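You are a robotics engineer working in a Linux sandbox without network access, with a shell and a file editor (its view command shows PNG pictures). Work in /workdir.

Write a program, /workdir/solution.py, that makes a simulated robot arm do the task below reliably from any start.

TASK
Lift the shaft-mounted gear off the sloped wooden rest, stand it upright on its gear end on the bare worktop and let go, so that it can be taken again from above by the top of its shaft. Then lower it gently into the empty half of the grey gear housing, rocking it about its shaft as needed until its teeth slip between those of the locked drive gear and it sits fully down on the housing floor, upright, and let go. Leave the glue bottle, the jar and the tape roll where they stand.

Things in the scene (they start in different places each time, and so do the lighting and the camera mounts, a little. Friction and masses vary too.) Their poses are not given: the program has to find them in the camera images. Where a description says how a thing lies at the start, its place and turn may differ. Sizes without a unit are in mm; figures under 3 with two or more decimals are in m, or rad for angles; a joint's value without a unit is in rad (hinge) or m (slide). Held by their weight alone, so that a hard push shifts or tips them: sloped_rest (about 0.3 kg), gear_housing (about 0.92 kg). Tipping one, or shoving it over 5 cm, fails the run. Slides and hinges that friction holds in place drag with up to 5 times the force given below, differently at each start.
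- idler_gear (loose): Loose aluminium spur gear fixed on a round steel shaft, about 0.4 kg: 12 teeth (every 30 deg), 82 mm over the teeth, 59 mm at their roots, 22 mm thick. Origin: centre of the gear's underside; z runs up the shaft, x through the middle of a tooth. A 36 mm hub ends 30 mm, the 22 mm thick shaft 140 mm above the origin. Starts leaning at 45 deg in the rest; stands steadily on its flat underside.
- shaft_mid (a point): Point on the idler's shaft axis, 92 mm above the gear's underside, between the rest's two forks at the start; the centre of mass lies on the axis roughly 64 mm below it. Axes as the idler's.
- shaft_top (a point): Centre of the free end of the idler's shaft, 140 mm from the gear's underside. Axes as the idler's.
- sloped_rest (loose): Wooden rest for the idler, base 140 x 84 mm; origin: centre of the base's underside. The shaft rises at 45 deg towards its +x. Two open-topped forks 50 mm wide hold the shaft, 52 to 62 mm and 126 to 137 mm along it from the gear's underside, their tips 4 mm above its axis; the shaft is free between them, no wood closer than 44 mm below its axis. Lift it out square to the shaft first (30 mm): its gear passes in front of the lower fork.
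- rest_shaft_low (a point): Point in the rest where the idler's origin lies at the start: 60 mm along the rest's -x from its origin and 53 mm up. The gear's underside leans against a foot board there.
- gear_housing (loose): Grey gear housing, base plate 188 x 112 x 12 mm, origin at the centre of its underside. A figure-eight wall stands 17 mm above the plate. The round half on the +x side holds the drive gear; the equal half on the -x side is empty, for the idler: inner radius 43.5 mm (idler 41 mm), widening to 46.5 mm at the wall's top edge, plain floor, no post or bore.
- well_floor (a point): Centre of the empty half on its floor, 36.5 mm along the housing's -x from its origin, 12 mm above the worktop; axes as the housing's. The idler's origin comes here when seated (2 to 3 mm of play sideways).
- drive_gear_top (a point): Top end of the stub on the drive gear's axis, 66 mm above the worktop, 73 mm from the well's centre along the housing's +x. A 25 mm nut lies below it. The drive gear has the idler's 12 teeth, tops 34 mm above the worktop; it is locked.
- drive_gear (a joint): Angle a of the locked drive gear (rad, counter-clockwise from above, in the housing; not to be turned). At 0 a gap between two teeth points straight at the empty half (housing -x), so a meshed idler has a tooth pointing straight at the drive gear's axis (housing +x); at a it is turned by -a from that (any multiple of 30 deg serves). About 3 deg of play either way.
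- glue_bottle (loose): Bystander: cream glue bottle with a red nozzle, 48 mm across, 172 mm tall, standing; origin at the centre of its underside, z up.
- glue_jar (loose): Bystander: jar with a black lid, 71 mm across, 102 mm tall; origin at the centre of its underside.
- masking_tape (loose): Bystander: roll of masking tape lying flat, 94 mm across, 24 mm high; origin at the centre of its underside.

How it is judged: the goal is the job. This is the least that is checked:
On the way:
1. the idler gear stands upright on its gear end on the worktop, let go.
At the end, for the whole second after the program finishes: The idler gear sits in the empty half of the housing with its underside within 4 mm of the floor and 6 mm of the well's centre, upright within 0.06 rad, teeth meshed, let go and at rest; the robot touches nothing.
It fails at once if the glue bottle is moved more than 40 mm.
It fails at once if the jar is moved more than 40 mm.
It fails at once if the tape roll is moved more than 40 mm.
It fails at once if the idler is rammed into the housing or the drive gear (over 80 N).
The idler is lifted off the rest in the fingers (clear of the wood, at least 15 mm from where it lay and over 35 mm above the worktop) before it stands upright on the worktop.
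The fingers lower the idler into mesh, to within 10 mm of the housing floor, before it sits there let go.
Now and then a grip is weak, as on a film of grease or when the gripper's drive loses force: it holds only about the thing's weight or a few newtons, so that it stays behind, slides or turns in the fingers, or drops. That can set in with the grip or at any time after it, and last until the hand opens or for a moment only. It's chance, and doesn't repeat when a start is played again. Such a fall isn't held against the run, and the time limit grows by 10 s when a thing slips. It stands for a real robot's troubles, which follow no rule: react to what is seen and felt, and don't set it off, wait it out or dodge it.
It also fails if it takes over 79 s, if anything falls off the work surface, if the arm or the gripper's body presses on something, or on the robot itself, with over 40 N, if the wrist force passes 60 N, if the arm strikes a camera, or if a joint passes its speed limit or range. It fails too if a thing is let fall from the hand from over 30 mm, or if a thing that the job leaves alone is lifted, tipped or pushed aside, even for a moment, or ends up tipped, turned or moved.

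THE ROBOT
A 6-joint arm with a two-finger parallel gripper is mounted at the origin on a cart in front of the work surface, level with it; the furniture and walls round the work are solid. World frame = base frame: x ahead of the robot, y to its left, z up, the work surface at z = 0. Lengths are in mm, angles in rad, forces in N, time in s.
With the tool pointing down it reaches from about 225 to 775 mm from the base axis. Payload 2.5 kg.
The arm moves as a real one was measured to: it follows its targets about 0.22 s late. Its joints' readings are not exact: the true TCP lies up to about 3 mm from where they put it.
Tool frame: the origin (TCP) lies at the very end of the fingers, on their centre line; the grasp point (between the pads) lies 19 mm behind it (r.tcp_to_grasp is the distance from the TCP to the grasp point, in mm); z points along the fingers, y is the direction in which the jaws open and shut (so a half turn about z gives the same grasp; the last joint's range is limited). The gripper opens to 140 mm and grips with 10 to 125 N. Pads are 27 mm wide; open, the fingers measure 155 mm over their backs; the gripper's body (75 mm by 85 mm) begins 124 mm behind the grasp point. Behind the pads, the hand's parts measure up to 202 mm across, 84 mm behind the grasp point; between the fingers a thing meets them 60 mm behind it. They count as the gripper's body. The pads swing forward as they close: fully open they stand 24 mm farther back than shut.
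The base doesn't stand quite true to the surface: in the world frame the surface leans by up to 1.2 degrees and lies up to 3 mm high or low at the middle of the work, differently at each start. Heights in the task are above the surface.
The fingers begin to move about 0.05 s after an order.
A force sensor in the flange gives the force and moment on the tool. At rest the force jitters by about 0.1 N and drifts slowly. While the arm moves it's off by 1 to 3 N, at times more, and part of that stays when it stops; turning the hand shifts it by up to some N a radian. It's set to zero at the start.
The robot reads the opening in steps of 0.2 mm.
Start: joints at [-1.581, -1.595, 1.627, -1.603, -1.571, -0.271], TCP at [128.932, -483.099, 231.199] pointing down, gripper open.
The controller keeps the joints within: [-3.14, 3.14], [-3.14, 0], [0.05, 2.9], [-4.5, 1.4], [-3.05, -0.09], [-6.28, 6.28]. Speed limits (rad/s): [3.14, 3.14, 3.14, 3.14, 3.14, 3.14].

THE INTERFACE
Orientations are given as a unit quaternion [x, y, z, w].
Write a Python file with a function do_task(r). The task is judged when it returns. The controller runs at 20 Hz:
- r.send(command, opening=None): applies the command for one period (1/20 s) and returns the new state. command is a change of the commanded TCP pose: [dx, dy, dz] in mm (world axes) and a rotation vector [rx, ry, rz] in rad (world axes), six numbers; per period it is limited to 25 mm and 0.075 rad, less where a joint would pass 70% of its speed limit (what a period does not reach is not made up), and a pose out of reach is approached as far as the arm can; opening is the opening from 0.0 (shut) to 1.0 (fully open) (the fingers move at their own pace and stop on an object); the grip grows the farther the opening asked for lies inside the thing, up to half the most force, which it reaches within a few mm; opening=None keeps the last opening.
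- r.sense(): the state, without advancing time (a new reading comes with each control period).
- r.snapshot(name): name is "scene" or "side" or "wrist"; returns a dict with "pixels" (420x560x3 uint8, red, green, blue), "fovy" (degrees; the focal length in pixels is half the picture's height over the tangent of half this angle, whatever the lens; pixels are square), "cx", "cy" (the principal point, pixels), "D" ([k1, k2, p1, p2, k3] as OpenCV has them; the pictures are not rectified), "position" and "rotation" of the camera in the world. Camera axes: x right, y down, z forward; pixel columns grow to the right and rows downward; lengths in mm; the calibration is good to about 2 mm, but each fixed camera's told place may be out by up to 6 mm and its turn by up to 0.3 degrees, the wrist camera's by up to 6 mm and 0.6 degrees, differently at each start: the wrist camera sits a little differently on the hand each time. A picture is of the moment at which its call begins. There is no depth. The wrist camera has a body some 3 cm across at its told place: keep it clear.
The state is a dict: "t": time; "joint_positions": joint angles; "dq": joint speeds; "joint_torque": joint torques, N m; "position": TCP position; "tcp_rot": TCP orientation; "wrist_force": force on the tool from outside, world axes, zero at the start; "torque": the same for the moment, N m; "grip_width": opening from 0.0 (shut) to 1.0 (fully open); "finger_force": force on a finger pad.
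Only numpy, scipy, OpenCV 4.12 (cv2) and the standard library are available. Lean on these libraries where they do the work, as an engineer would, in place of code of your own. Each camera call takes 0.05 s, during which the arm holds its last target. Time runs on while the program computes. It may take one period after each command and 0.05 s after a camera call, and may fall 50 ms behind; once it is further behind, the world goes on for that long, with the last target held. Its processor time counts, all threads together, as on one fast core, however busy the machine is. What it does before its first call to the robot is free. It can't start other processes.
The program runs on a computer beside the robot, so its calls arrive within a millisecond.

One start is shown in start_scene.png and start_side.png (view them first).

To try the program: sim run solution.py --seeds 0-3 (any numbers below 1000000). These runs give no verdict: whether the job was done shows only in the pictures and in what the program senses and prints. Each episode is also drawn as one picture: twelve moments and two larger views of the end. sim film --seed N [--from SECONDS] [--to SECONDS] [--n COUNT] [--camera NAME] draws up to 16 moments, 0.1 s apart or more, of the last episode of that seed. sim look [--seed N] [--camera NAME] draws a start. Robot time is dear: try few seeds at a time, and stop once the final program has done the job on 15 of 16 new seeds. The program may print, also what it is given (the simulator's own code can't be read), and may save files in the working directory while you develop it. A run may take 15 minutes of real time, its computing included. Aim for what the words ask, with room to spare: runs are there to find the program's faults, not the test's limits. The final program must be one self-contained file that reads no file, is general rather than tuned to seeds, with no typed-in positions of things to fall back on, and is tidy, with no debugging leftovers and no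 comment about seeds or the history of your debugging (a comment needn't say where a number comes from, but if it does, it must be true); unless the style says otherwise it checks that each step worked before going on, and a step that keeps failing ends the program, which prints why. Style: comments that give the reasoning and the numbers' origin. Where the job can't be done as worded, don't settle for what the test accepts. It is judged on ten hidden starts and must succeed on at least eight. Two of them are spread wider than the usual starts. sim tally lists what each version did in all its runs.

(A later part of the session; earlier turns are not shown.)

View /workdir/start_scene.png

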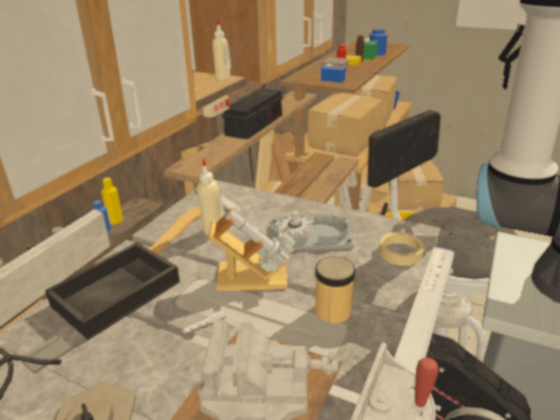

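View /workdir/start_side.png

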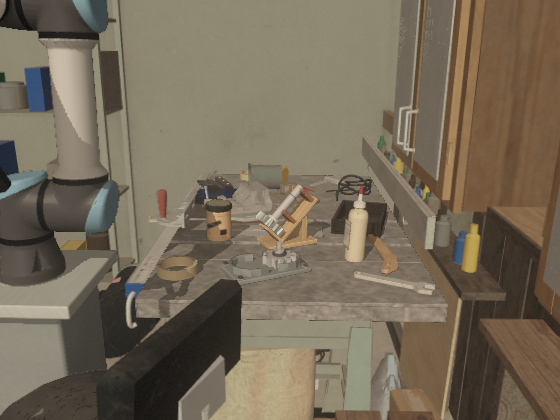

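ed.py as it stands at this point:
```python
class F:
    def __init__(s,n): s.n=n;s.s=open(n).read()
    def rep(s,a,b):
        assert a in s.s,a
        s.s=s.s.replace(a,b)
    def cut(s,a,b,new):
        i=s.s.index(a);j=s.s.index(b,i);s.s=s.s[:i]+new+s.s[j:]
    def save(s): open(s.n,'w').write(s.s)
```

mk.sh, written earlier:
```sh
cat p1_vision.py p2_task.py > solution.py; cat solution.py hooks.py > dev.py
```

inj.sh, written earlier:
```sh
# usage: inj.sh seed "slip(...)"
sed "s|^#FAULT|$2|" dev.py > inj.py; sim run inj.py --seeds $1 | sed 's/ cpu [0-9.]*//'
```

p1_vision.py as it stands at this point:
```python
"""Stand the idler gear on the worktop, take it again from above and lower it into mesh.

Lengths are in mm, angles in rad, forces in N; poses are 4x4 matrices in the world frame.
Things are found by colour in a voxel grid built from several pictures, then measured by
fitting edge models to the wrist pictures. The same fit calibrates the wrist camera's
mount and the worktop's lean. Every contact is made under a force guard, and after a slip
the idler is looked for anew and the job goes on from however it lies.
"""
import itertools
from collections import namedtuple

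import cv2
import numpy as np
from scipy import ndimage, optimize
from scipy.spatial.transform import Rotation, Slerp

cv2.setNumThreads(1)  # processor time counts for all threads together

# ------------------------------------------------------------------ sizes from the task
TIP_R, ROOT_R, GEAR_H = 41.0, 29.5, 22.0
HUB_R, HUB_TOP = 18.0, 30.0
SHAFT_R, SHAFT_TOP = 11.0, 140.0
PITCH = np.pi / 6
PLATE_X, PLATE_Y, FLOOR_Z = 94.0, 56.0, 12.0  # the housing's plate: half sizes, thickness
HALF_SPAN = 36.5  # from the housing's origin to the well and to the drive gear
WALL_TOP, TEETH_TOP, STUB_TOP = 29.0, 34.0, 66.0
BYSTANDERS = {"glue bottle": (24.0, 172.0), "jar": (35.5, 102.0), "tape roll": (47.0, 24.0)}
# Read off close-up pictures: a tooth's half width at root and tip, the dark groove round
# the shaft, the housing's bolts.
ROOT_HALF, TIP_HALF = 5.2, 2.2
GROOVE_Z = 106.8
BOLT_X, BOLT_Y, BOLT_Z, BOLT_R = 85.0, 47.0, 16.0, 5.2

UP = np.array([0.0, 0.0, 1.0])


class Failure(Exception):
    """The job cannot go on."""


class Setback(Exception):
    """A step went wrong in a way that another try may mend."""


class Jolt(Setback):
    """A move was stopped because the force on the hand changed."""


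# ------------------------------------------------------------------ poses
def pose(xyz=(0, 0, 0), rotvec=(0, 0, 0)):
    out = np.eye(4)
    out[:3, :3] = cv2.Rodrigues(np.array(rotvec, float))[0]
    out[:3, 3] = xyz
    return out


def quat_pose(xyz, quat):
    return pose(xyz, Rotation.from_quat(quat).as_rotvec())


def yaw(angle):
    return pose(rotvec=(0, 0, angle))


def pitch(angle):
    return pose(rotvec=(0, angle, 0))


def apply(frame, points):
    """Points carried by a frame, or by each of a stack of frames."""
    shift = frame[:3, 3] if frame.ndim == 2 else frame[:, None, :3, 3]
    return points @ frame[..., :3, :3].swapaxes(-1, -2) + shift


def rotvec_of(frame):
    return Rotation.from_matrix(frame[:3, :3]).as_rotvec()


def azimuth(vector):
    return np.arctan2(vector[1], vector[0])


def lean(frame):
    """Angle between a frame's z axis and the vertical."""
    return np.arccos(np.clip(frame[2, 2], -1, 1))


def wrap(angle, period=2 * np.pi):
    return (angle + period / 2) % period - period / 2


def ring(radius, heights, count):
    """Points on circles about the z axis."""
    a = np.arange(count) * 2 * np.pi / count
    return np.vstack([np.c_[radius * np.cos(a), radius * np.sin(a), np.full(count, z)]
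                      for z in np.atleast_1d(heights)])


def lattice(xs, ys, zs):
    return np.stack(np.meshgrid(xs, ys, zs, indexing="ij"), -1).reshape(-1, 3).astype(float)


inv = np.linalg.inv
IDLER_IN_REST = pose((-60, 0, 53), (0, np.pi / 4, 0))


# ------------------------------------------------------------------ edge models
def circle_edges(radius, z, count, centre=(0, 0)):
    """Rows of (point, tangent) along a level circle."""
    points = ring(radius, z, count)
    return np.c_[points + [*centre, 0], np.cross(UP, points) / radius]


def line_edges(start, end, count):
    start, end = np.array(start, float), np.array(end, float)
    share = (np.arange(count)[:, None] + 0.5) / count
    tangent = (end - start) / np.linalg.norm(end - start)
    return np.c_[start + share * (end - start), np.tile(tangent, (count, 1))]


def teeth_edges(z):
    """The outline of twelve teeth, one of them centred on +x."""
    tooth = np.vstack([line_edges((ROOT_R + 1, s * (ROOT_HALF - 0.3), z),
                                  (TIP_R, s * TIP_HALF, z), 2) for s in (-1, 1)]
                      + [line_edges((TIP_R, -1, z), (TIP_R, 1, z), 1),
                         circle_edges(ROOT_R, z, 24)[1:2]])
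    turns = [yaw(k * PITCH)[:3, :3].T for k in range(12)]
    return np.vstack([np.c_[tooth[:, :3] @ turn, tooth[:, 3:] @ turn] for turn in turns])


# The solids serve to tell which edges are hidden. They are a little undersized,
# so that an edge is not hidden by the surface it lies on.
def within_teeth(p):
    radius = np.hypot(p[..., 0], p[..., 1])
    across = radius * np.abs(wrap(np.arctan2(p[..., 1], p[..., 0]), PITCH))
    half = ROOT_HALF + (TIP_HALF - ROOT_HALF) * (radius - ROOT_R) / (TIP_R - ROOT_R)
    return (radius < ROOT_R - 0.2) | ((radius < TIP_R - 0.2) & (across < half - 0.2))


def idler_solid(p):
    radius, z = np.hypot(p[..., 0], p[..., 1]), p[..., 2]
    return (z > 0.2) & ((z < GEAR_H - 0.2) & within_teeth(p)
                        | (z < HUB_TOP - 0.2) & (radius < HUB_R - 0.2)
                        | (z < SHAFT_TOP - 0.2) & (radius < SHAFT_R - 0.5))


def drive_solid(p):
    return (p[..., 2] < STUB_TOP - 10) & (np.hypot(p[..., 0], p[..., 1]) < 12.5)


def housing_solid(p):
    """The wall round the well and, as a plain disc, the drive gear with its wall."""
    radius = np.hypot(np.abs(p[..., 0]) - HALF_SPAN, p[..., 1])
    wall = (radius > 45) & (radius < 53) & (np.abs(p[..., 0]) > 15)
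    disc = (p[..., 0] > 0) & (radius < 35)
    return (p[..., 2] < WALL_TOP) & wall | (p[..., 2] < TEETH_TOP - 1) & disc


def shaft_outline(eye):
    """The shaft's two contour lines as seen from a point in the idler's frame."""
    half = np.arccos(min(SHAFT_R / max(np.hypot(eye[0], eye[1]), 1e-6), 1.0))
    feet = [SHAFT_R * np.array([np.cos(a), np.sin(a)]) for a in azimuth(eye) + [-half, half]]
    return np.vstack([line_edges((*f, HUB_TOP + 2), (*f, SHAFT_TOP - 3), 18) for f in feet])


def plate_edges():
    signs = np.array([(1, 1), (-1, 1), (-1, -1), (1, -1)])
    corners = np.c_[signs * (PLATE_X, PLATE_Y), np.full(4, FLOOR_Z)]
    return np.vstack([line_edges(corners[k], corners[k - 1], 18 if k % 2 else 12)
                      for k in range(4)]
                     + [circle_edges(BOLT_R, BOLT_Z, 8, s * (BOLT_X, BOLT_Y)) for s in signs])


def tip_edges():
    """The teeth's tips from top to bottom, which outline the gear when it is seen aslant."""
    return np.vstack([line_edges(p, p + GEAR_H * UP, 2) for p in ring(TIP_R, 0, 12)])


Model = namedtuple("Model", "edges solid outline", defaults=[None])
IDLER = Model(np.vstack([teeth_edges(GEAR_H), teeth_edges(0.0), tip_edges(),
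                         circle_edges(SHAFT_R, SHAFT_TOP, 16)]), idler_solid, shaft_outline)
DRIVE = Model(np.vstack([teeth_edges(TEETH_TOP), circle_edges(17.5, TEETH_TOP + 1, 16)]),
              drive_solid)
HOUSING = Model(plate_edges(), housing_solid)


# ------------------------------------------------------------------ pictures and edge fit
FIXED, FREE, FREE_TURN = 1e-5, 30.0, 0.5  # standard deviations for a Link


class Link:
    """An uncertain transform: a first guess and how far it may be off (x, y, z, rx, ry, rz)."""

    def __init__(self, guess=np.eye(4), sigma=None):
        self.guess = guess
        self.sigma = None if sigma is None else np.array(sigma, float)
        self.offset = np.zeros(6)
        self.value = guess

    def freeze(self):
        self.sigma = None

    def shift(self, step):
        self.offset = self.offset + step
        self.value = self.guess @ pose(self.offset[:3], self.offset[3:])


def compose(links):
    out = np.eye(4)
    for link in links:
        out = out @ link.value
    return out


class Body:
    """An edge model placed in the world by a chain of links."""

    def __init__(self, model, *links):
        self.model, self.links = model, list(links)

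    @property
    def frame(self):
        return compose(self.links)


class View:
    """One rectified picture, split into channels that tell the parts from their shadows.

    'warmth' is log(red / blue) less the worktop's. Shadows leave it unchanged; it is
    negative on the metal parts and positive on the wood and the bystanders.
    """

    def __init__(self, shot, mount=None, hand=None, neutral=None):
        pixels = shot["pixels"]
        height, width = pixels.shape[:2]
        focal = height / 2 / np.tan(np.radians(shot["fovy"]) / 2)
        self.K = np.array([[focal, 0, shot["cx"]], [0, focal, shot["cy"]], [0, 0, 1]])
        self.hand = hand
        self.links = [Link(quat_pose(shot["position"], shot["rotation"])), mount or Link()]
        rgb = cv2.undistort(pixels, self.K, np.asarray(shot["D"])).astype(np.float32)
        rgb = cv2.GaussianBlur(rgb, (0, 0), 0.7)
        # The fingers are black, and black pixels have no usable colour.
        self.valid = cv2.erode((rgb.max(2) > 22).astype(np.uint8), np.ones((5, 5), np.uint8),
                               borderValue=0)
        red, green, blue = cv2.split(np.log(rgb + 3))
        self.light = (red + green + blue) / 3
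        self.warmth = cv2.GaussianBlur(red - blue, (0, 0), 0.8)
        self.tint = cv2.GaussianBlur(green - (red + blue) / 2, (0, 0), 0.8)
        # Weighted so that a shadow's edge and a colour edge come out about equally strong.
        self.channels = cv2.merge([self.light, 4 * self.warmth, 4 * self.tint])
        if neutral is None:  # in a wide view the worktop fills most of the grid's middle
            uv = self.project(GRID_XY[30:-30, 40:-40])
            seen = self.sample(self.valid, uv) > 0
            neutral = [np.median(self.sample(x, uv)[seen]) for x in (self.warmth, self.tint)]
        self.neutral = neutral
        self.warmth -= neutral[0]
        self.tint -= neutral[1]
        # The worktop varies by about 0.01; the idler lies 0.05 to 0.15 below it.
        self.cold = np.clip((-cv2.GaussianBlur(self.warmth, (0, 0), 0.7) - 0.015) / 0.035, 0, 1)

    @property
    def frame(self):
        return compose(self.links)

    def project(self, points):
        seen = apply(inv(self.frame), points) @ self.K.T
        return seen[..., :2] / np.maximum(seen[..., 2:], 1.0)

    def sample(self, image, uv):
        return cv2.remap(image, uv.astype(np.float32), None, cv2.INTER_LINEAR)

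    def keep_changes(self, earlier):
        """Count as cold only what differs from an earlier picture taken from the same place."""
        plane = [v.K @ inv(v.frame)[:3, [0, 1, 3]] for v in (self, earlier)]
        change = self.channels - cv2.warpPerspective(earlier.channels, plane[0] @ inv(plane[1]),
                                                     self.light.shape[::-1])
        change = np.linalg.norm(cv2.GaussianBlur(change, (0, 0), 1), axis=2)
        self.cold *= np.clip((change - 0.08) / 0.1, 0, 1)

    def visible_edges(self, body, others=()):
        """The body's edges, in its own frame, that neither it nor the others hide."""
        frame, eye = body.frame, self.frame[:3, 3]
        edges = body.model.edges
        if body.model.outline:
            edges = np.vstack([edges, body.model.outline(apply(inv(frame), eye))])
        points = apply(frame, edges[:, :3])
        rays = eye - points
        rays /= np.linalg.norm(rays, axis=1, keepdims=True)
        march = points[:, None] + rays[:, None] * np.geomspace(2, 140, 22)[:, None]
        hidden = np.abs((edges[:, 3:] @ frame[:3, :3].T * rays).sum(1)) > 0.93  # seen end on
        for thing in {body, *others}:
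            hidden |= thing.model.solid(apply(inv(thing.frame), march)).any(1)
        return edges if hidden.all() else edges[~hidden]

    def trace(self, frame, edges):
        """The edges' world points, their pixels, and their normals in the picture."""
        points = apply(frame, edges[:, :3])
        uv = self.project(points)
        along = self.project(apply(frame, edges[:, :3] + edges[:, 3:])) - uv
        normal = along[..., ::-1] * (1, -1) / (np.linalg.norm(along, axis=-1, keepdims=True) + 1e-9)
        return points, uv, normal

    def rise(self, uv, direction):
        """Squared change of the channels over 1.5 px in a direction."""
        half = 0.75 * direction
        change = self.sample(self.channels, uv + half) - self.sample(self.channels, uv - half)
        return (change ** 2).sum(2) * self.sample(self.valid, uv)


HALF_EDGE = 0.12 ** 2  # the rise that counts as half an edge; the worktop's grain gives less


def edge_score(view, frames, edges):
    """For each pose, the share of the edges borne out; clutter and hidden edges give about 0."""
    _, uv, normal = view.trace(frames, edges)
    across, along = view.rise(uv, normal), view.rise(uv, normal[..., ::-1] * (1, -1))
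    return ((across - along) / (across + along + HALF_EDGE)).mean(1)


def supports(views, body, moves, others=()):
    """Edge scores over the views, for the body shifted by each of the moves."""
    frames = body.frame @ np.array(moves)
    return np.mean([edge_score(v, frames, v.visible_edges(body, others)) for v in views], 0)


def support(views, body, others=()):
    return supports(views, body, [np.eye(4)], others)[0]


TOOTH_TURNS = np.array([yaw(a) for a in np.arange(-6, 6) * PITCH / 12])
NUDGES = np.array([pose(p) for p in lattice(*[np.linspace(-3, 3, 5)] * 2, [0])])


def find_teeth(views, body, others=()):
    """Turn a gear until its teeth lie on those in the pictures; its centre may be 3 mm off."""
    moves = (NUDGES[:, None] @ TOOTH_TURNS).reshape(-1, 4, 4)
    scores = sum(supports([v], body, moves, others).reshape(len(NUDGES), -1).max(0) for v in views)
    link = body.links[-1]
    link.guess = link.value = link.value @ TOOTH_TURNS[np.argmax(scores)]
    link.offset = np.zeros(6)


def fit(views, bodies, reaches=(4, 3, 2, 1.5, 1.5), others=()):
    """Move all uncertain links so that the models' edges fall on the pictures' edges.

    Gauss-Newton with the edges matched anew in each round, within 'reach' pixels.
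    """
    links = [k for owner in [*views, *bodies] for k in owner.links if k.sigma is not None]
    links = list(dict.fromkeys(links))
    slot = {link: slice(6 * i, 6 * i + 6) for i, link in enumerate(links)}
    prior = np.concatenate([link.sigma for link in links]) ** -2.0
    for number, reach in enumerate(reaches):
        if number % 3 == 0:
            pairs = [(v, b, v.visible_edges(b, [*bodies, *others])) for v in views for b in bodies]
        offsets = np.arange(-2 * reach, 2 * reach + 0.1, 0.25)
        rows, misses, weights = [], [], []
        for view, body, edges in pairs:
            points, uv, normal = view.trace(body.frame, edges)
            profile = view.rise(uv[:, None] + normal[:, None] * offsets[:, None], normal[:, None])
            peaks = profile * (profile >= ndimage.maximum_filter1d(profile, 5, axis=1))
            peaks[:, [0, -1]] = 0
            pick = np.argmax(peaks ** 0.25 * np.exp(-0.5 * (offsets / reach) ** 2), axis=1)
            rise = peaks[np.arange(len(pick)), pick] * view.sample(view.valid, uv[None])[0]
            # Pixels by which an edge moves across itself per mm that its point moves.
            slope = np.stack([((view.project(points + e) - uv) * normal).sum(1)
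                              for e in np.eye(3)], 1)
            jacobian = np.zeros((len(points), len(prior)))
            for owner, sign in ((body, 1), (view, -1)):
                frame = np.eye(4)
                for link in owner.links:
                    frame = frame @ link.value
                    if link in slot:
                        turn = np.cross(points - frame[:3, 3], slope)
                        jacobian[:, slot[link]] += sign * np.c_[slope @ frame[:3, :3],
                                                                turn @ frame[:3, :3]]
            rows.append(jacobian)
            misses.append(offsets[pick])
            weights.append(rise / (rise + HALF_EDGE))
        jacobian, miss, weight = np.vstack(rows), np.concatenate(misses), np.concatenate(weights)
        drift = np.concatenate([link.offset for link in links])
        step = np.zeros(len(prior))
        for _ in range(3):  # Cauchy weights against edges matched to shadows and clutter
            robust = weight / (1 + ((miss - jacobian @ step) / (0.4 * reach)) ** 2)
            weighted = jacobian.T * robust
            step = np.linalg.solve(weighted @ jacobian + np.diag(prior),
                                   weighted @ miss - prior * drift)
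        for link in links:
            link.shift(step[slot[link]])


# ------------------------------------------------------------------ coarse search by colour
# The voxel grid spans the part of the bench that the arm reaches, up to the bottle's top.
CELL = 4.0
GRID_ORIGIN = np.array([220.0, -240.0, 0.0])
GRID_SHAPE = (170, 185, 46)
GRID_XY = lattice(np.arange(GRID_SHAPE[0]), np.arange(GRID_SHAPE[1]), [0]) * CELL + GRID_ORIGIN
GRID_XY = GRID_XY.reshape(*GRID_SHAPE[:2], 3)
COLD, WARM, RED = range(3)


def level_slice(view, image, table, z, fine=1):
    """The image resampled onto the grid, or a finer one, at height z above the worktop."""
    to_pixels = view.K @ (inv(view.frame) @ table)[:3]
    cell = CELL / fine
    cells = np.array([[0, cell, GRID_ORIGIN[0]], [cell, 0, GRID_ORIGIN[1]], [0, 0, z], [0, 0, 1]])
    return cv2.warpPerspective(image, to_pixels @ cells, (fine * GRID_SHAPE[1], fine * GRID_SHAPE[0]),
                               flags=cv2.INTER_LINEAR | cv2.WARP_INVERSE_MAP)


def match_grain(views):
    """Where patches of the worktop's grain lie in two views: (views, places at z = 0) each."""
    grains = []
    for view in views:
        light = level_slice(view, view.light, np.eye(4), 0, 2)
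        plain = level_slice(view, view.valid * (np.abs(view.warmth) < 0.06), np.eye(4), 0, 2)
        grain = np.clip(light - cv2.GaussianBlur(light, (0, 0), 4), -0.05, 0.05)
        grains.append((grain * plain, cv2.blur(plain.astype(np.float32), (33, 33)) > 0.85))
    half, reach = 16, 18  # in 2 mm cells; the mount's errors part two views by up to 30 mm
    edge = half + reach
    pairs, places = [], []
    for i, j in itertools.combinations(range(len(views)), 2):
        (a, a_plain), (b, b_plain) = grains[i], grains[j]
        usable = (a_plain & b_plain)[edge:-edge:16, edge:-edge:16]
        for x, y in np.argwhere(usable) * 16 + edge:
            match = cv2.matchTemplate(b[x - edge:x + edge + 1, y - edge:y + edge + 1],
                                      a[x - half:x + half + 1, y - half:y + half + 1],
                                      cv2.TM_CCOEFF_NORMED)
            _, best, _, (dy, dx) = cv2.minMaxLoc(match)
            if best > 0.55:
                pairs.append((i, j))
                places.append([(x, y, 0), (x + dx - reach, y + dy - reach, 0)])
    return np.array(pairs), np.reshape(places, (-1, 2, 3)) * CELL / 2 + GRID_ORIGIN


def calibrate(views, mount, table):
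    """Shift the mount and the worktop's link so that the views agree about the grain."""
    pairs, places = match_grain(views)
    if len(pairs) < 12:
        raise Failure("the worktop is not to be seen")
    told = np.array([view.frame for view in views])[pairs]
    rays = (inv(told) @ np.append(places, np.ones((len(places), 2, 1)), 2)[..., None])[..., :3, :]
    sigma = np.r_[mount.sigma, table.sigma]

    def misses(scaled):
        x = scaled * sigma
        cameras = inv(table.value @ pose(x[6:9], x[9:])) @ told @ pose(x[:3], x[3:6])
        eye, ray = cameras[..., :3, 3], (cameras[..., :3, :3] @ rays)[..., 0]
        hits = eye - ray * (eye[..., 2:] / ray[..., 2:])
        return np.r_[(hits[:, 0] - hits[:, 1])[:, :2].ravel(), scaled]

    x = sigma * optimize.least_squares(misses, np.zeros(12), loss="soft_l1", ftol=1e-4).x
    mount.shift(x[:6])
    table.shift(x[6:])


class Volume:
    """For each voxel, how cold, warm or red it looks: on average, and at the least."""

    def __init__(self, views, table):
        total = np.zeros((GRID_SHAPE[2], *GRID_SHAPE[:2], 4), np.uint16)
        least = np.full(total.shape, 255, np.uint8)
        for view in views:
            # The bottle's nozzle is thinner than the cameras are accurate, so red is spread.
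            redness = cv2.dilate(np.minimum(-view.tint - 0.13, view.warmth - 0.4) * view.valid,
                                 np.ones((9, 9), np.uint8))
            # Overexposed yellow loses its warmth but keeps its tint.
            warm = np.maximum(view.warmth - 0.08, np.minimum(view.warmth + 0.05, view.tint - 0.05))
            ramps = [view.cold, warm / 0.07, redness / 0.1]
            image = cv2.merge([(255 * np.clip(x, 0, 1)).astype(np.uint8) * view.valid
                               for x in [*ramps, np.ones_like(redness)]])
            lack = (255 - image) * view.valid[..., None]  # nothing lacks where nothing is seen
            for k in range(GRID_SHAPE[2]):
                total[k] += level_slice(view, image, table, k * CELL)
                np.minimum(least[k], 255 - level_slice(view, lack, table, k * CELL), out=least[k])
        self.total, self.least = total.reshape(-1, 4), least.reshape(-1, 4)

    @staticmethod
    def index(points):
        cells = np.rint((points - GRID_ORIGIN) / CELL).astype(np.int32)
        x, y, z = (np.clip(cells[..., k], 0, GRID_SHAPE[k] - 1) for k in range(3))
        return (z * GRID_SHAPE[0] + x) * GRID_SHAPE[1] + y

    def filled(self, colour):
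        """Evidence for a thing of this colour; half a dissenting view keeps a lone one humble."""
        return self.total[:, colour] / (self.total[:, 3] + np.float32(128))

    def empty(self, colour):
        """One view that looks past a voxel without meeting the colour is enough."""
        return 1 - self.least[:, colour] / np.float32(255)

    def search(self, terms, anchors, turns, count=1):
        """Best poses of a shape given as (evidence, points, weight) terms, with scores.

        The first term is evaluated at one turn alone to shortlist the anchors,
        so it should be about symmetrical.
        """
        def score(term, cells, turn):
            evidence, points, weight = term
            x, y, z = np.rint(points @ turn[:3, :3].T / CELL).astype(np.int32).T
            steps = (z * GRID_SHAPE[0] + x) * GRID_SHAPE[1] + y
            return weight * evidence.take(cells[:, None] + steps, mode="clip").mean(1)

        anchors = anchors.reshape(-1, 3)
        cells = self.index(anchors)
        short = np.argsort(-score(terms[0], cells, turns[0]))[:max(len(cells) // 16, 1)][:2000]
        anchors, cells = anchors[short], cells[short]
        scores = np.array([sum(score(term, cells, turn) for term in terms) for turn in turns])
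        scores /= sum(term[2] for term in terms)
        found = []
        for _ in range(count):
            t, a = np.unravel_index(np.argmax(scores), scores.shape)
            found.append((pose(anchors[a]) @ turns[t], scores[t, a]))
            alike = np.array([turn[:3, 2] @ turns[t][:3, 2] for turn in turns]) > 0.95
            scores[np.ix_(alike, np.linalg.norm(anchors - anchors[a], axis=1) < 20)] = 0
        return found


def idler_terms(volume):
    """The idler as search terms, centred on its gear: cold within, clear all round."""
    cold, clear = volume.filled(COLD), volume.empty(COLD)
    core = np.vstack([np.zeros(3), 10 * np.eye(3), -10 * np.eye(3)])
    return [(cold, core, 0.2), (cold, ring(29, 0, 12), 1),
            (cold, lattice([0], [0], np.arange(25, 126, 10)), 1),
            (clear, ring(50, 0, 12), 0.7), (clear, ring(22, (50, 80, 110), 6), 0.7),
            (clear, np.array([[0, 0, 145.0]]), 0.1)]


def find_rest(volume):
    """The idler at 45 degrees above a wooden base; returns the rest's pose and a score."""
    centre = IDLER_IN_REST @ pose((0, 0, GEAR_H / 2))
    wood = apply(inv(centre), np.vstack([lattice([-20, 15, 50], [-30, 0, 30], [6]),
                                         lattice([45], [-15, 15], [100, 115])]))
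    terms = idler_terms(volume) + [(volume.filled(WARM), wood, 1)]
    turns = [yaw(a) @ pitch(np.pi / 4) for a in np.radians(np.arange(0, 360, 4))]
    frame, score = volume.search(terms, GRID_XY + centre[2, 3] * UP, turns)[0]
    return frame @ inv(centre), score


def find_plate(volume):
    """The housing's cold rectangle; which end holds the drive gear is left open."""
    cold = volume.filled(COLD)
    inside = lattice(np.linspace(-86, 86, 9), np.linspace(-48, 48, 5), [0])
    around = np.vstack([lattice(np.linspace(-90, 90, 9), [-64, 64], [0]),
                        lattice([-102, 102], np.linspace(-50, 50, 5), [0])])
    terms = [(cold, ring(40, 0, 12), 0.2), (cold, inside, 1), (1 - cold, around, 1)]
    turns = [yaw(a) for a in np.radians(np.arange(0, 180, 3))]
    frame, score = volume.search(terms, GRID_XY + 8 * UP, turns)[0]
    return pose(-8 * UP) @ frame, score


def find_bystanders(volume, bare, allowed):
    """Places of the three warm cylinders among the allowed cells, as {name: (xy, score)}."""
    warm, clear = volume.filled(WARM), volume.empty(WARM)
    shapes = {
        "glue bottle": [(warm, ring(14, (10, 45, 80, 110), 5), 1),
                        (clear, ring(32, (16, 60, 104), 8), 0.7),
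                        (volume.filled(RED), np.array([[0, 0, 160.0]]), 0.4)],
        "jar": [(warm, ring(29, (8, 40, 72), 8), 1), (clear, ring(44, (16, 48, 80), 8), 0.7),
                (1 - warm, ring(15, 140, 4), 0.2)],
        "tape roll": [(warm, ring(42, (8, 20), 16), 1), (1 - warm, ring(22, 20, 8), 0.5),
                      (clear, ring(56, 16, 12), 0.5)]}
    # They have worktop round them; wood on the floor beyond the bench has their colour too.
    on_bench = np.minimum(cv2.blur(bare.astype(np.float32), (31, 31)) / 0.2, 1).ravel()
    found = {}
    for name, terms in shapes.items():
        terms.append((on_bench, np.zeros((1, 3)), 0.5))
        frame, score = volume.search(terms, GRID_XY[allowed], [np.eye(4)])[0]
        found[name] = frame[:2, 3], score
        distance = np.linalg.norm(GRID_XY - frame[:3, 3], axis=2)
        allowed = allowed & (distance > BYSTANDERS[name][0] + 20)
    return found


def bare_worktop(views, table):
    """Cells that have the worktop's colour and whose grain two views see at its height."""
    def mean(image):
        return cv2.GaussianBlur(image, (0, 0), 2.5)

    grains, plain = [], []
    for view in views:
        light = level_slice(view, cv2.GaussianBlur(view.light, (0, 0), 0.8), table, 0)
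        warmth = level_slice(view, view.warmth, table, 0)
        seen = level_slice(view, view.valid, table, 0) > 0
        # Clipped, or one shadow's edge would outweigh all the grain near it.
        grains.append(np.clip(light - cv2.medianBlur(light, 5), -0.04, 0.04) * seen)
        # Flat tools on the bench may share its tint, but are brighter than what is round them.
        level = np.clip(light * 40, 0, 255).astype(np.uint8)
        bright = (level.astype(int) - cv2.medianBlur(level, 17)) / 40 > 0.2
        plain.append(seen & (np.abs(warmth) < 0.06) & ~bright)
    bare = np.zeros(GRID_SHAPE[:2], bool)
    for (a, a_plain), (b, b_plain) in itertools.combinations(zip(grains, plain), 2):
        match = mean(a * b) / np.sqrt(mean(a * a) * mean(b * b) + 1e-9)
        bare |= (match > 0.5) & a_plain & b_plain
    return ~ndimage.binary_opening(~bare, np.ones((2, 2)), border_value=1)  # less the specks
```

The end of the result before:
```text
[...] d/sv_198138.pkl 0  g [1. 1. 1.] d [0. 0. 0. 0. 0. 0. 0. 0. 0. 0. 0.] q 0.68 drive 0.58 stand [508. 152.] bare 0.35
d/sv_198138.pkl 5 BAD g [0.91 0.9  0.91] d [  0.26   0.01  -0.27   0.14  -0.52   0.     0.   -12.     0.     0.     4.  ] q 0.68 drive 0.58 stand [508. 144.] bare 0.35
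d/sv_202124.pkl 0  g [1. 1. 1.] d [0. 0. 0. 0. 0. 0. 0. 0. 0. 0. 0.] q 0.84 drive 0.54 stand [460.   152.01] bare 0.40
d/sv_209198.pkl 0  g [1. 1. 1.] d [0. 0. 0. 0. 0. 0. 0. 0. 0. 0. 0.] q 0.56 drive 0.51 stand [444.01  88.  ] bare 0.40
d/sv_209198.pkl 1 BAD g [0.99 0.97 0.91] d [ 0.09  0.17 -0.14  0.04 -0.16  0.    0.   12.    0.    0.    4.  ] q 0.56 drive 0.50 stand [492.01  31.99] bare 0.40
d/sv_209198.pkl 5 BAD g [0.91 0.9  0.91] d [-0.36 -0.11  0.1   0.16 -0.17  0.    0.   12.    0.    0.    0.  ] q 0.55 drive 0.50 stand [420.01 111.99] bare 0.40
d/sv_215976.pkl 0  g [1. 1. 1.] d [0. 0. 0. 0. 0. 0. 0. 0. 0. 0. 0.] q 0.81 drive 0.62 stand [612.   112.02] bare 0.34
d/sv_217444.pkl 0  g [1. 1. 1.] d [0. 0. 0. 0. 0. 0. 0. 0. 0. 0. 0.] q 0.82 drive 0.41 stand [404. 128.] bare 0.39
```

```bash
cd /workdir; python3 - <<'E'
from ed import F
f=F('p1_vision.py')
f.rep('''        self.cold = np.clip(''','''        glare = rgb[..., 0] > 240  # where red is clipped the worktop looks colder than it is
        self.plain = self.valid * (self.warmth < 0.06) * (self.warmth > -0.06 - 0.1 * glare)
        self.cold = np.clip(''')
f.rep("view.valid * (np.abs(view.warmth) < 0.06)","view.plain")
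f.rep("        warmth = level_slice(view, view.warmth, table, 0)\n","")
f.rep("plain.append(seen & (np.abs(warmth) < 0.06) & ~bright)","plain.append((level_slice(view, view.plain, table, 0) > 0) & ~bright)")
f.save()
E
sh mk.sh; sh inj.sh 21 "slip('carry',1,0.9,0.6,30)"; sh inj.sh 23 "slip('pick_up',1,0.45,1.2,22.3)"; sh inj.sh 24 "slip('carry',1,0.5,30,21.6)"
```

```text
seed 21: ran (45.12 s, 2.67 s of it while the program computed)
  peaks (forces smoothed over 0.04 s; joint_speed as a share of its limit): {'wrist_N': 14.12, 'joint_speed': 0.59}
  printed:
    [  0.0-  5.7] survey mount [-1.88  2.28  0.62 -0.14 -0.11 -0.6 ] tab [ 1.03 -0.41  0.9 ] idler [524.49 315.74  53.5 ] lean 45.3 az -22 ph 6.1 well [556.45  44.89  13.66] lean 1.0 az 25 ph 7.2 {'glue': array([392., -60.]), 'jar': array([764., 128.]), 'tape': array([416., 292.])}
          fit [524.54 312.91  53.67] lean 45.1 az -21 ph 6.9 d [ 0.04 -2.83  0.16] q 0.77 s 0.43
    [  5.7- 10.0] take [ 65.06  -0.   -46.5 ] lean 45.0 az -180 ph -1.7 w 19.2 ff 61
    [ 10.9- 10.9] check_grip False [ 64.86   0.62 -45.85] lean 45.2 az -180 ph -1.3 q 0.69
    [  5.7- 10.9] pick_up 
    [ 10.9- 10.9] choose_stand [484.01 176.     1.86] tip 1 q [ 0.4  -1.47  2.41 -3.13 -2.09 -2.54]
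       >>> injected slip
    [ 12.3- 12.3] check_grip False [ 64.86   0.62 -45.85] lean 45.2 az -180 ph -1.3 q -0.09
    13.0 s: the idler slipped out of the fingers
          fit [526.51 319.32  51.85] lean 41.9 az -26 ph -5.4 d [ 2.02  3.58 -1.36] q 0.05 s 0.08
          fit [447.14 170.53  48.77] lean 103.8 az -26 ph 7.6 d [ -8.54 -12.15  13.42] q 0.69 s 0.39
          fit [447.65 169.09  53.39] lean 104.5 az -26 ph -10.4 d [-7.67  7.79  4.23] q 0.67 s 0.37
          fit [447.35 169.18  51.76] lean 104.3 az -26 ph 8.3 d [ 4.34 -0.7  15.17] q 0.69 s 0.39
          fit [447.34 169.25  53.5 ] lean 105.5 az -26 ph -0.8 d [ 1.98  9.87 -8.73] q 0.70 s 0.40
          fit [558.2   44.58  17.95] lean 3.2 az 124 ph 2.7 d [ 1.49 -0.63  4.29] q -0.03 s 0.02
          fit [447.05 168.98  52.16] lean 105.0 az -26 ph -3.4 d [-0.29 -0.27 -1.34] q 0.69 s 0.39
    [ 13.0- 18.3] locate [447.34 169.25  53.5 ] lean 105.5 az -26 ph -0.8
    [ 18.3- 18.3] choose_grasp [75.    0.96 17.8   0.  ] 60.0
          fit [450.82 167.96  52.42] lean 107.1 az -26 ph -6.8 d [ 3.48 -1.29 -1.07] q 0.90 s 0.48
    [ 18.3- 25.4] take [ 61.41  -0.   -25.43] lean 55.0 az -180 ph -5.9 w 18.8 ff 61
    [ 26.6- 26.6] check_grip False [ 60.57   1.07 -27.33] lean 54.4 az -180 ph -5.1 q 0.81
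    [ 18.3- 26.6] pick_up 
    [ 26.6- 26.6] choose_stand [460.01 152.01   2.41] tip 1 q [ 0.59 -1.25  2.03 -2.14 -2.5  -1.32]
    [ 29.3- 29.3] check_grip False [ 60.71   1.14 -26.02] lean 52.4 az -180 ph -6.3 q 0.74
    [ 26.6- 29.3] carry 
    [ 30.1- 30.5] lower True F [-7.98  1.96 15.87] z 70.1
    [ 26.6- 31.4] stand 
          fit [459.65 152.02   2.37] lean 1.6 az -13 ph 9.9 d [-0.36  0.02 -0.04] q 0.84 s 0.56
    [ 31.4- 36.3] take [ -0.24  -0.   -91.47] lean 0.0 az 0 ph 3.5 w 19.9 ff 61
    [ 37.3- 37.3] check_grip False [  0.22   0.45 -90.94] lean 0.2 az 168 ph 3.6 q 0.79
    [ 38.8- 38.8] check_grip False [  0.47   0.48 -89.08] lean 0.2 az 38 ph 3.8 q 0.67
    [ 37.3- 38.8] carry 
    [ 40.1- 42.4] lower True F [ 1.37 -0.9  11.77] z 105.3
    [ 42.4- 42.4] check_grip False [ -0.59   0.29 -87.43] lean 1.1 az 11 ph 4.0 q 0.69
    [ 39.9- 42.4] mesh drive 0.67 [-0.14  0.3   4.26] lean 0.8 az -28 ph 0.2 well [556.88  45.55  13.65] lean 1.0 az 25 ph 7.1
    [ 31.4- 43.5] seat 
          fit [556.66  46.22  16.18] lean 1.3 az -25 ph 7.2 d [-0.22  0.66  2.53] q 0.69 s 0.60
    [ 43.5- 43.8] verify_seat 
    the idler sits in mesh
    d/run_216344.pkl
seed 21 drawn, picture: /workdir/pics/film_18_21.png
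1 run
seed 23: stopped at 89.00 s: out of time (89.0 s, 1.18 s of it while the program computed)
  peaks (forces smoothed over 0.04 s; joint_speed as a share of its limit): {'wrist_N': 12.28, 'joint_speed': 0.59}
  printed:
    [  0.0-  5.7] survey mount [-2.29 -1.52  4.12  0.2  -0.02 -0.75] tab [ 2.64 -0.24 -0.45] idler [523.48 301.62  55.08] lean 43.9 az -16 ph 13.3 well [521.54  82.28  14.55] lean 0.5 az 152 ph -7.5 {'glue': array([388., -28.]), 'jar': array([788., 160.]), 'tape': array([372., 300.])}
          fit [522.73 300.1   55.27] lean 44.1 az -16 ph 13.4 d [-0.75 -1.52  0.18] q 0.73 s 0.40
    [  5.7- 10.1] take [ 65.14  -0.   -46.48] lean 45.0 az -180 ph -1.0 w 19.0 ff 61
       >>> injected slip
    [ 11.1- 11.1] check_grip True [ 51.83   0.99 -55.52] lean 45.4 az 179 ph -7.5 q 0.43
    11.1 s: the idler has moved in the fingers
    12.0 s: the idler slipped out of the fingers
          fit [526.18 299.99  53.94] lean 40.5 az -16 ph 13.6 d [ 2.69 -1.62 -0.69] q 0.74 s 0.39
          fit [526.17 299.95  54.01] lean 40.5 az -16 ph 13.5 d [-0.01 -0.05  0.08] q 0.74 s 0.39
    [ 12.0- 17.7] locate [526.18 299.99  53.94] lean 40.5 az -16 ph 13.6
          fit [525.22 298.65  53.9 ] lean 40.3 az -15 ph 13.5 d [-0.95 -1.35 -0.04] q 0.76 s 0.41
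    [ 17.7- 23.1] take [ 65.19  -0.   -46.43] lean 45.0 az -180 ph -1.5 w 19.0 ff 61
    [ 24.1- 24.1] check_grip False [ 64.86   0.14 -47.51] lean 47.1 az -180 ph -0.8 q 0.64
    [ 17.7- 24.1] pick_up 
    [ 24.1- 24.1] choose_stand [411.99 152.     1.38] tip 1 q [ 0.56 -1.55  2.48 -2.9  -2.32 -2.12]
    [ 26.6- 26.6] check_grip False [ 65.05   0.45 -47.68] lean 45.2 az -180 ph -1.9 q 0.81
    [ 24.1- 26.6] carry 
    [ 27.4- 28.2] lower True F [-5.81  1.04 10.97] z 81.3
    [ 24.1- 29.0] stand 
          fit [410.8  153.59   1.82] lean 0.7 az 33 ph -5.7 d [-1.19  1.58  0.44] q 1.06 s 0.65
    [ 29.0- 34.3] take [ -0.19  -0.   -91.4 ] lean 0.0 az -0 ph -13.4 w 19.9 ff 61
    [ 35.3- 35.3] check_grip False [  0.14   0.5  -90.58] lean 0.4 az 9 ph -13.1 q 0.88
    [ 36.7- 36.7] check_grip False [  0.6    0.62 -87.85] lean 0.7 az 9 ph -13.4 q 0.74
    [ 35.3- 36.7] carry 
    [ 38.1- 40.2] lower True F [-0.83 -0.34 14.15] z 107.3
    [ 40.2- 40.2] check_grip False [  0.28   0.74 -85.34] lean 1.4 az 6 ph -13.1 q 0.72
    [ 40.2- 41.9] rock 7.653855282230893
    [ 41.9- 42.1] lower True F [ 0.04  2.65 11.76] z 107.3
    [ 42.1- 42.1] check_grip False [  0.36   1.04 -84.3 ] lean 1.7 az 2 ph -13.2 q 0.69
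    [ 42.1- 43.3] rock 8.738867930022806
    [ 43.3- 43.5] lower True F [-0.64 -3.23 11.6 ] z 107.4
    [ 43.5- 43.5] check_grip False [  0.65   0.67 -84.4 ] lean 1.5 az 4 ph -13.0 q 0.71
    [ 43.5- 45.5] rock 8.595162553423961
    [ 45.5- 45.7] lower True F [ 0.43  1.68 16.24] z 107.2
    [ 45.7- 45.7] check_grip False [  0.     0.85 -84.91] lean 1.6 az 4 ph -13.6 q 0.75
    45.7 s: the teeth do not mesh
    [ 46.0- 46.3] lower True F [-1.31 -0.19  8.47] z 107.2
    [ 45.7- 47.1] secure 
          fit [521.85  83.46  22.41] lean 1.2 az -8 ph -10.6 d [-0.32  0.32  0.11] q 0.85 s 0.64
    [ 47.1- 50.2] take [ -0.22  -0.   -91.45] lean 0.0 az -0 ph 11.7 w 19.4 ff 61
    [ 51.0- 51.0] check_grip False [  0.44   0.46 -92.73] lean 0.1 az 91 ph 11.3 q 0.71
    [ 51.7- 51.7] check_grip False [  0.5    0.59 -92.44] lean 0.2 az 51 ph 11.3 q 0.72
    [ 51.0- 51.7] carry 
    [ 53.0- 54.9] lower True F [ 0.19 -0.51 13.29] z 114.3
    [ 54.9- 54.9] check_grip False [ -0.11   0.61 -91.76] lean 0.6 az 19 ph 11.5 q 0.72
    [ 54.9- 56.6] rock 8.19686598514582
    [ 56.6- 56.8] lower True F [ 1.01  2.28 11.46] z 114.3
    [ 56.8- 56.8] check_grip False [ -0.24   0.86 -91.78] lean 0.7 az 11 ph 11.2 q 0.67
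    [ 56.8- 58.0] rock 8.197920993445678
    [ 58.0- 58.2] lower True F [-0.35 -3.39 11.33] z 114.3
    [ 58.2- 58.2] check_grip False [  0.05   0.4  -90.97] lean 0.7 az 20 ph 11.5 q 0.71
    [ 58.2- 60.2] rock 8.99302524716552
    [ 60.2- 60.4] lower True F [ 1.17  2.1  11.89] z 114.3
    [ 60.4- 60.4] check_grip False [ -0.41   0.76 -91.85] lean 0.8 az 15 ph 11.0 q 0.68
    60.4 s: the teeth do not mesh
    [ 60.7- 61.0] lower True F [-0.26 -0.38  9.  ] z 114.2
    [ 60.4- 61.8] secure 
          fit [521.83  83.1   22.53] lean 1.0 az -4 ph -10.9 d [-0.4   0.28  0.17] q 0.80 s 0.63
    [ 61.8- 64.8] take [ -0.21  -0.   -91.44] lean 0.0 az -0 ph 11.4 w 19.4 ff 61
    [ 65.6- 65.6] check_grip False [  0.42   0.48 -93.09] lean 0.3 az 30 ph 10.7 q 0.71
    [ 66.3- 66.3] check_grip False [  0.42   0.61 -93.04] lean 0.4 az 39 ph 10.8 q 0.71
    [ 65.6- 66.3] carry 
    [ 67.6- 69.6] lower True F [-0.47 -0.61 14.27] z 114.3
    [ 69.6- 69.6] check_grip False [ -0.28   0.59 -91.94] lean 0.8 az 14 ph 11.0 q 0.71
    [ 69.6- 71.3] rock 8.139520617976231
    [ 71.3- 71.5] lower True F [ 0.7   2.31 11.92] z 114.4
    [ 71.5- 71.5] check_grip False [ -0.18   0.86 -91.48] lean 0.9 az 9 ph 10.8 q 0.73
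    [ 71.5- 72.6] rock 8.589736368326442
    [ 72.6- 72.8] lower True F [-0.63 -3.25 11.12] z 114.4
    [ 72.8- 72.8] check_grip False [ -0.03   0.42 -91.03] lean 0.9 az 12 ph 10.8 q 0.72
    [ 72.8- 74.7] rock 9.05098439677954
    [ 74.7- 74.9] lower True F [ 0.52  1.63 12.33] z 114.4
    [ 74.9- 74.9] check_grip False [ -0.33   0.88 -91.94] lean 0.9 az 13 ph 10.5 q 0.70
    74.9 s: the teeth do not mesh
    [ 75.3- 75.5] lower True F [-0.72 -0.11  8.89] z 114.3
    [ 74.9- 76.4] secure 
          fit [521.66  82.6   22.45] lean 1.0 az -6 ph -10.5 d [-0.5   0.19  0.06] q 0.83 s 0.64
    [ 76.4- 79.4] take [ -0.22  -0.   -91.45] lean 0.0 az -0 ph 11.9 w 19.4 ff 61
    [ 80.2- 80.2] check_grip False [  0.51   0.45 -92.41] lean 0.2 az 35 ph 11.4 q 0.71
    [ 80.9- 80.9] check_grip False [  0.64   0.58 -92.15] lean 0.4 az 18 ph 11.4 q 0.71
    [ 80.2- 80.9] carry 
    [ 82.2- 84.1] lower True F [ 0.6   0.17 11.57] z 114.4
    [ 84.1- 84.1] check_grip False [  0.18   0.59 -91.12] lean 0.8 az 8 ph 11.7 q 0.70
    [ 84.1- 85.7] rock 8.904887799303609
    [ 85.7- 85.9] lower True F [ 1.25  2.05 11.16] z 114.4
    [ 85.9- 85.9] check_grip False [ -0.03   0.84 -91.18] lean 0.8 az 5 ph 11.3 q 0.73
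    [ 85.9- 87.1] rock 8.87960302238642
    [ 87.1- 87.3] lower True F [ 0.17 -2.89 10.95] z 114.4
    [ 87.3- 87.3] check_grip False [  0.19   0.42 -90.56] lean 1.0 az 11 ph 11.4 q 0.64
seed 23 drawn, picture: /workdir/pics/film_19_23.png
1 run
seed 24: ran (57.45 s, 3.55 s of it while the program computed)
  peaks (forces smoothed over 0.04 s; joint_speed as a share of its limit): {'wrist_N': 16.67, 'joint_speed': 0.59}
  printed:
    [  0.0-  5.7] survey mount [ 1.96  3.69 -0.72 -0.41  0.4  -0.41] tab [ 0.06  0.61 -0.6 ] idler [587.51 -19.82  51.98] lean 44.1 az -18 ph 13.9 well [467.55 266.    12.59] lean 0.9 az -134 ph -6.3 {'glue': array([376., -32.]), 'jar': array([384., 156.]), 'tape': array([756., 124.])}
          fit [588.6  -19.46  51.92] lean 43.9 az -19 ph 14.9 d [ 1.1   0.36 -0.07] q 0.87 s 0.44
    [  5.7- 10.2] take [ 65.17  -0.   -46.46] lean 45.0 az -180 ph 3.7 w 19.2 ff 61
    [ 11.2- 11.2] check_grip False [ 65.22   0.65 -46.15] lean 46.9 az -180 ph 3.1 q 0.77
    [  5.7- 11.2] pick_up 
    [ 11.2- 11.2] choose_stand [532.01 120.01  -0.3 ] tip 1 q [ 0.35 -1.35  2.28 -3.01 -2.24 -2.28]
       >>> injected slip
    [ 13.2- 13.2] check_grip True [ 11.59   0.76 -78.68] lean 11.7 az -180 ph 0.8 q 0.89
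    13.2 s: the idler has moved in the fingers
    [ 14.6- 14.6] check_grip True [  73.4     1.12 -120.87] lean 23.7 az -180 ph 0.7 q 0.72
    14.6 s: the idler has moved in the fingers
    [ 15.9- 15.9] check_grip True [  79.73    0.98 -142.59] lean 16.6 az -177 ph 0.7 q 1.05
    15.9 s: the idler has moved in the fingers
    [ 17.1- 17.1] check_grip True [  87.65    0.99 -163.48] lean 15.6 az -175 ph 0.7 q 1.09
    17.1 s: the idler has moved in the fingers
    [ 18.4- 18.4] check_grip True [  96.59    1.33 -184.23] lean 15.7 az -175 ph 0.6 q 1.10
    18.4 s: the idler has moved in the fingers
    [ 19.6- 19.6] check_grip True [ 104.88    1.78 -201.88] lean 15.2 az -174 ph 0.7 q 1.06
    19.6 s: the idler has moved in the fingers
    [ 20.9- 20.9] check_grip False [ 110.18    1.98 -203.67] lean 15.9 az -174 ph -0.1 q 0.91
    [ 20.9- 20.9] choose_stand [532.01 136.01  -0.13] tip 1 q [ 0.01 -1.57  1.72 -1.98 -1.67 -2.63]
    [ 22.8- 22.8] check_grip False [ 110.18    1.98 -203.67] lean 15.9 az -174 ph -0.1 q -0.04
    [ 20.9- 22.8] carry 
    [ 24.0- 28.0] lower False F [-0.11 -0.28  0.06] z 191.6
    [ 20.9- 28.9] stand 
    [ 19.6- 28.9] secure 
          fit [530.71 135.    -0.09] lean 1.9 az -64 ph -12.1 d [-1.3  -1.01  0.04] q -0.01 s 0.02
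    32.4 s: the idler is not where it was expected
          fit [589.06 -16.28  56.63] lean 41.4 az -21 ph -5.6 d [1.55 3.54 4.84] q -0.03 s 0.01
          fit [573.55  47.85   6.93] lean 8.4 az 142 ph 1.2 d [-3.91 -3.38  2.37] q 0.95 s 0.62
          fit [570.52  55.78  -3.14] lean 15.5 az -82 ph 1.1 d [-1.47 -7.51 -4.16] q 0.51 s 0.28
          fit [573.57  47.82   6.7 ] lean 8.4 az 142 ph 1.2 d [-4.16 -5.51  3.07] q 0.95 s 0.62
          fit [569.43  54.86  11.38] lean 7.8 az -94 ph -2.7 d [-1.81 -3.87 -4.24] q 0.52 s 0.24
          fit [472.64 262.91  19.09] lean 3.4 az -163 ph -5.3 d [ 5.05 -2.76  6.51] q -0.07 s -0.03
          fit [573.55  47.83   6.84] lean 8.4 az 141 ph 1.2 d [ 0.   -0.02 -0.1 ] q 0.95 s 0.62
    [ 32.4- 39.0] locate [573.55  47.83   6.84] lean 8.4 az 141 ph 1.2
          fit [573.32  47.79   6.83] lean 7.4 az 134 ph 1.2 d [-0.23 -0.04 -0.01] q 1.06 s 0.67
    [ 39.0- 47.1] take [  1.99  -0.   -89.23] lean 0.5 az 180 ph 1.1 w 19.7 ff 61
    [ 48.5- 48.5] check_grip False [  2.58  -0.41 -88.57] lean 0.3 az 146 ph 0.8 q 0.95
    [ 51.0- 51.0] check_grip False [  2.86  -0.57 -89.05] lean 0.7 az 161 ph 1.1 q 0.69
    [ 48.5- 51.0] carry 
    [ 52.3- 54.4] lower True F [ 1.38 -3.89 14.3 ] z 105.5
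    [ 54.4- 54.4] check_grip False [  2.84  -0.72 -88.8 ] lean 0.6 az 151 ph 0.9 q 0.68
    [ 52.1- 54.4] mesh drive 0.70 [-0.45  1.62  4.07] lean 0.5 az -30 ph -0.5 well [467.51 264.06  12.57] lean 0.9 az -134 ph -6.1
    [ 39.0- 55.4] seat 
          fit [465.92 265.34  15.31] lean 1.4 az -63 ph -6.0 d [-1.59  1.28  2.75] q 0.77 s 0.55
    [ 55.4- 56.1] verify_seat 
    the idler sits in mesh
    d/run_200950.pkl
seed 24 drawn, picture: /workdir/pics/film_20_24.png
1 run
```

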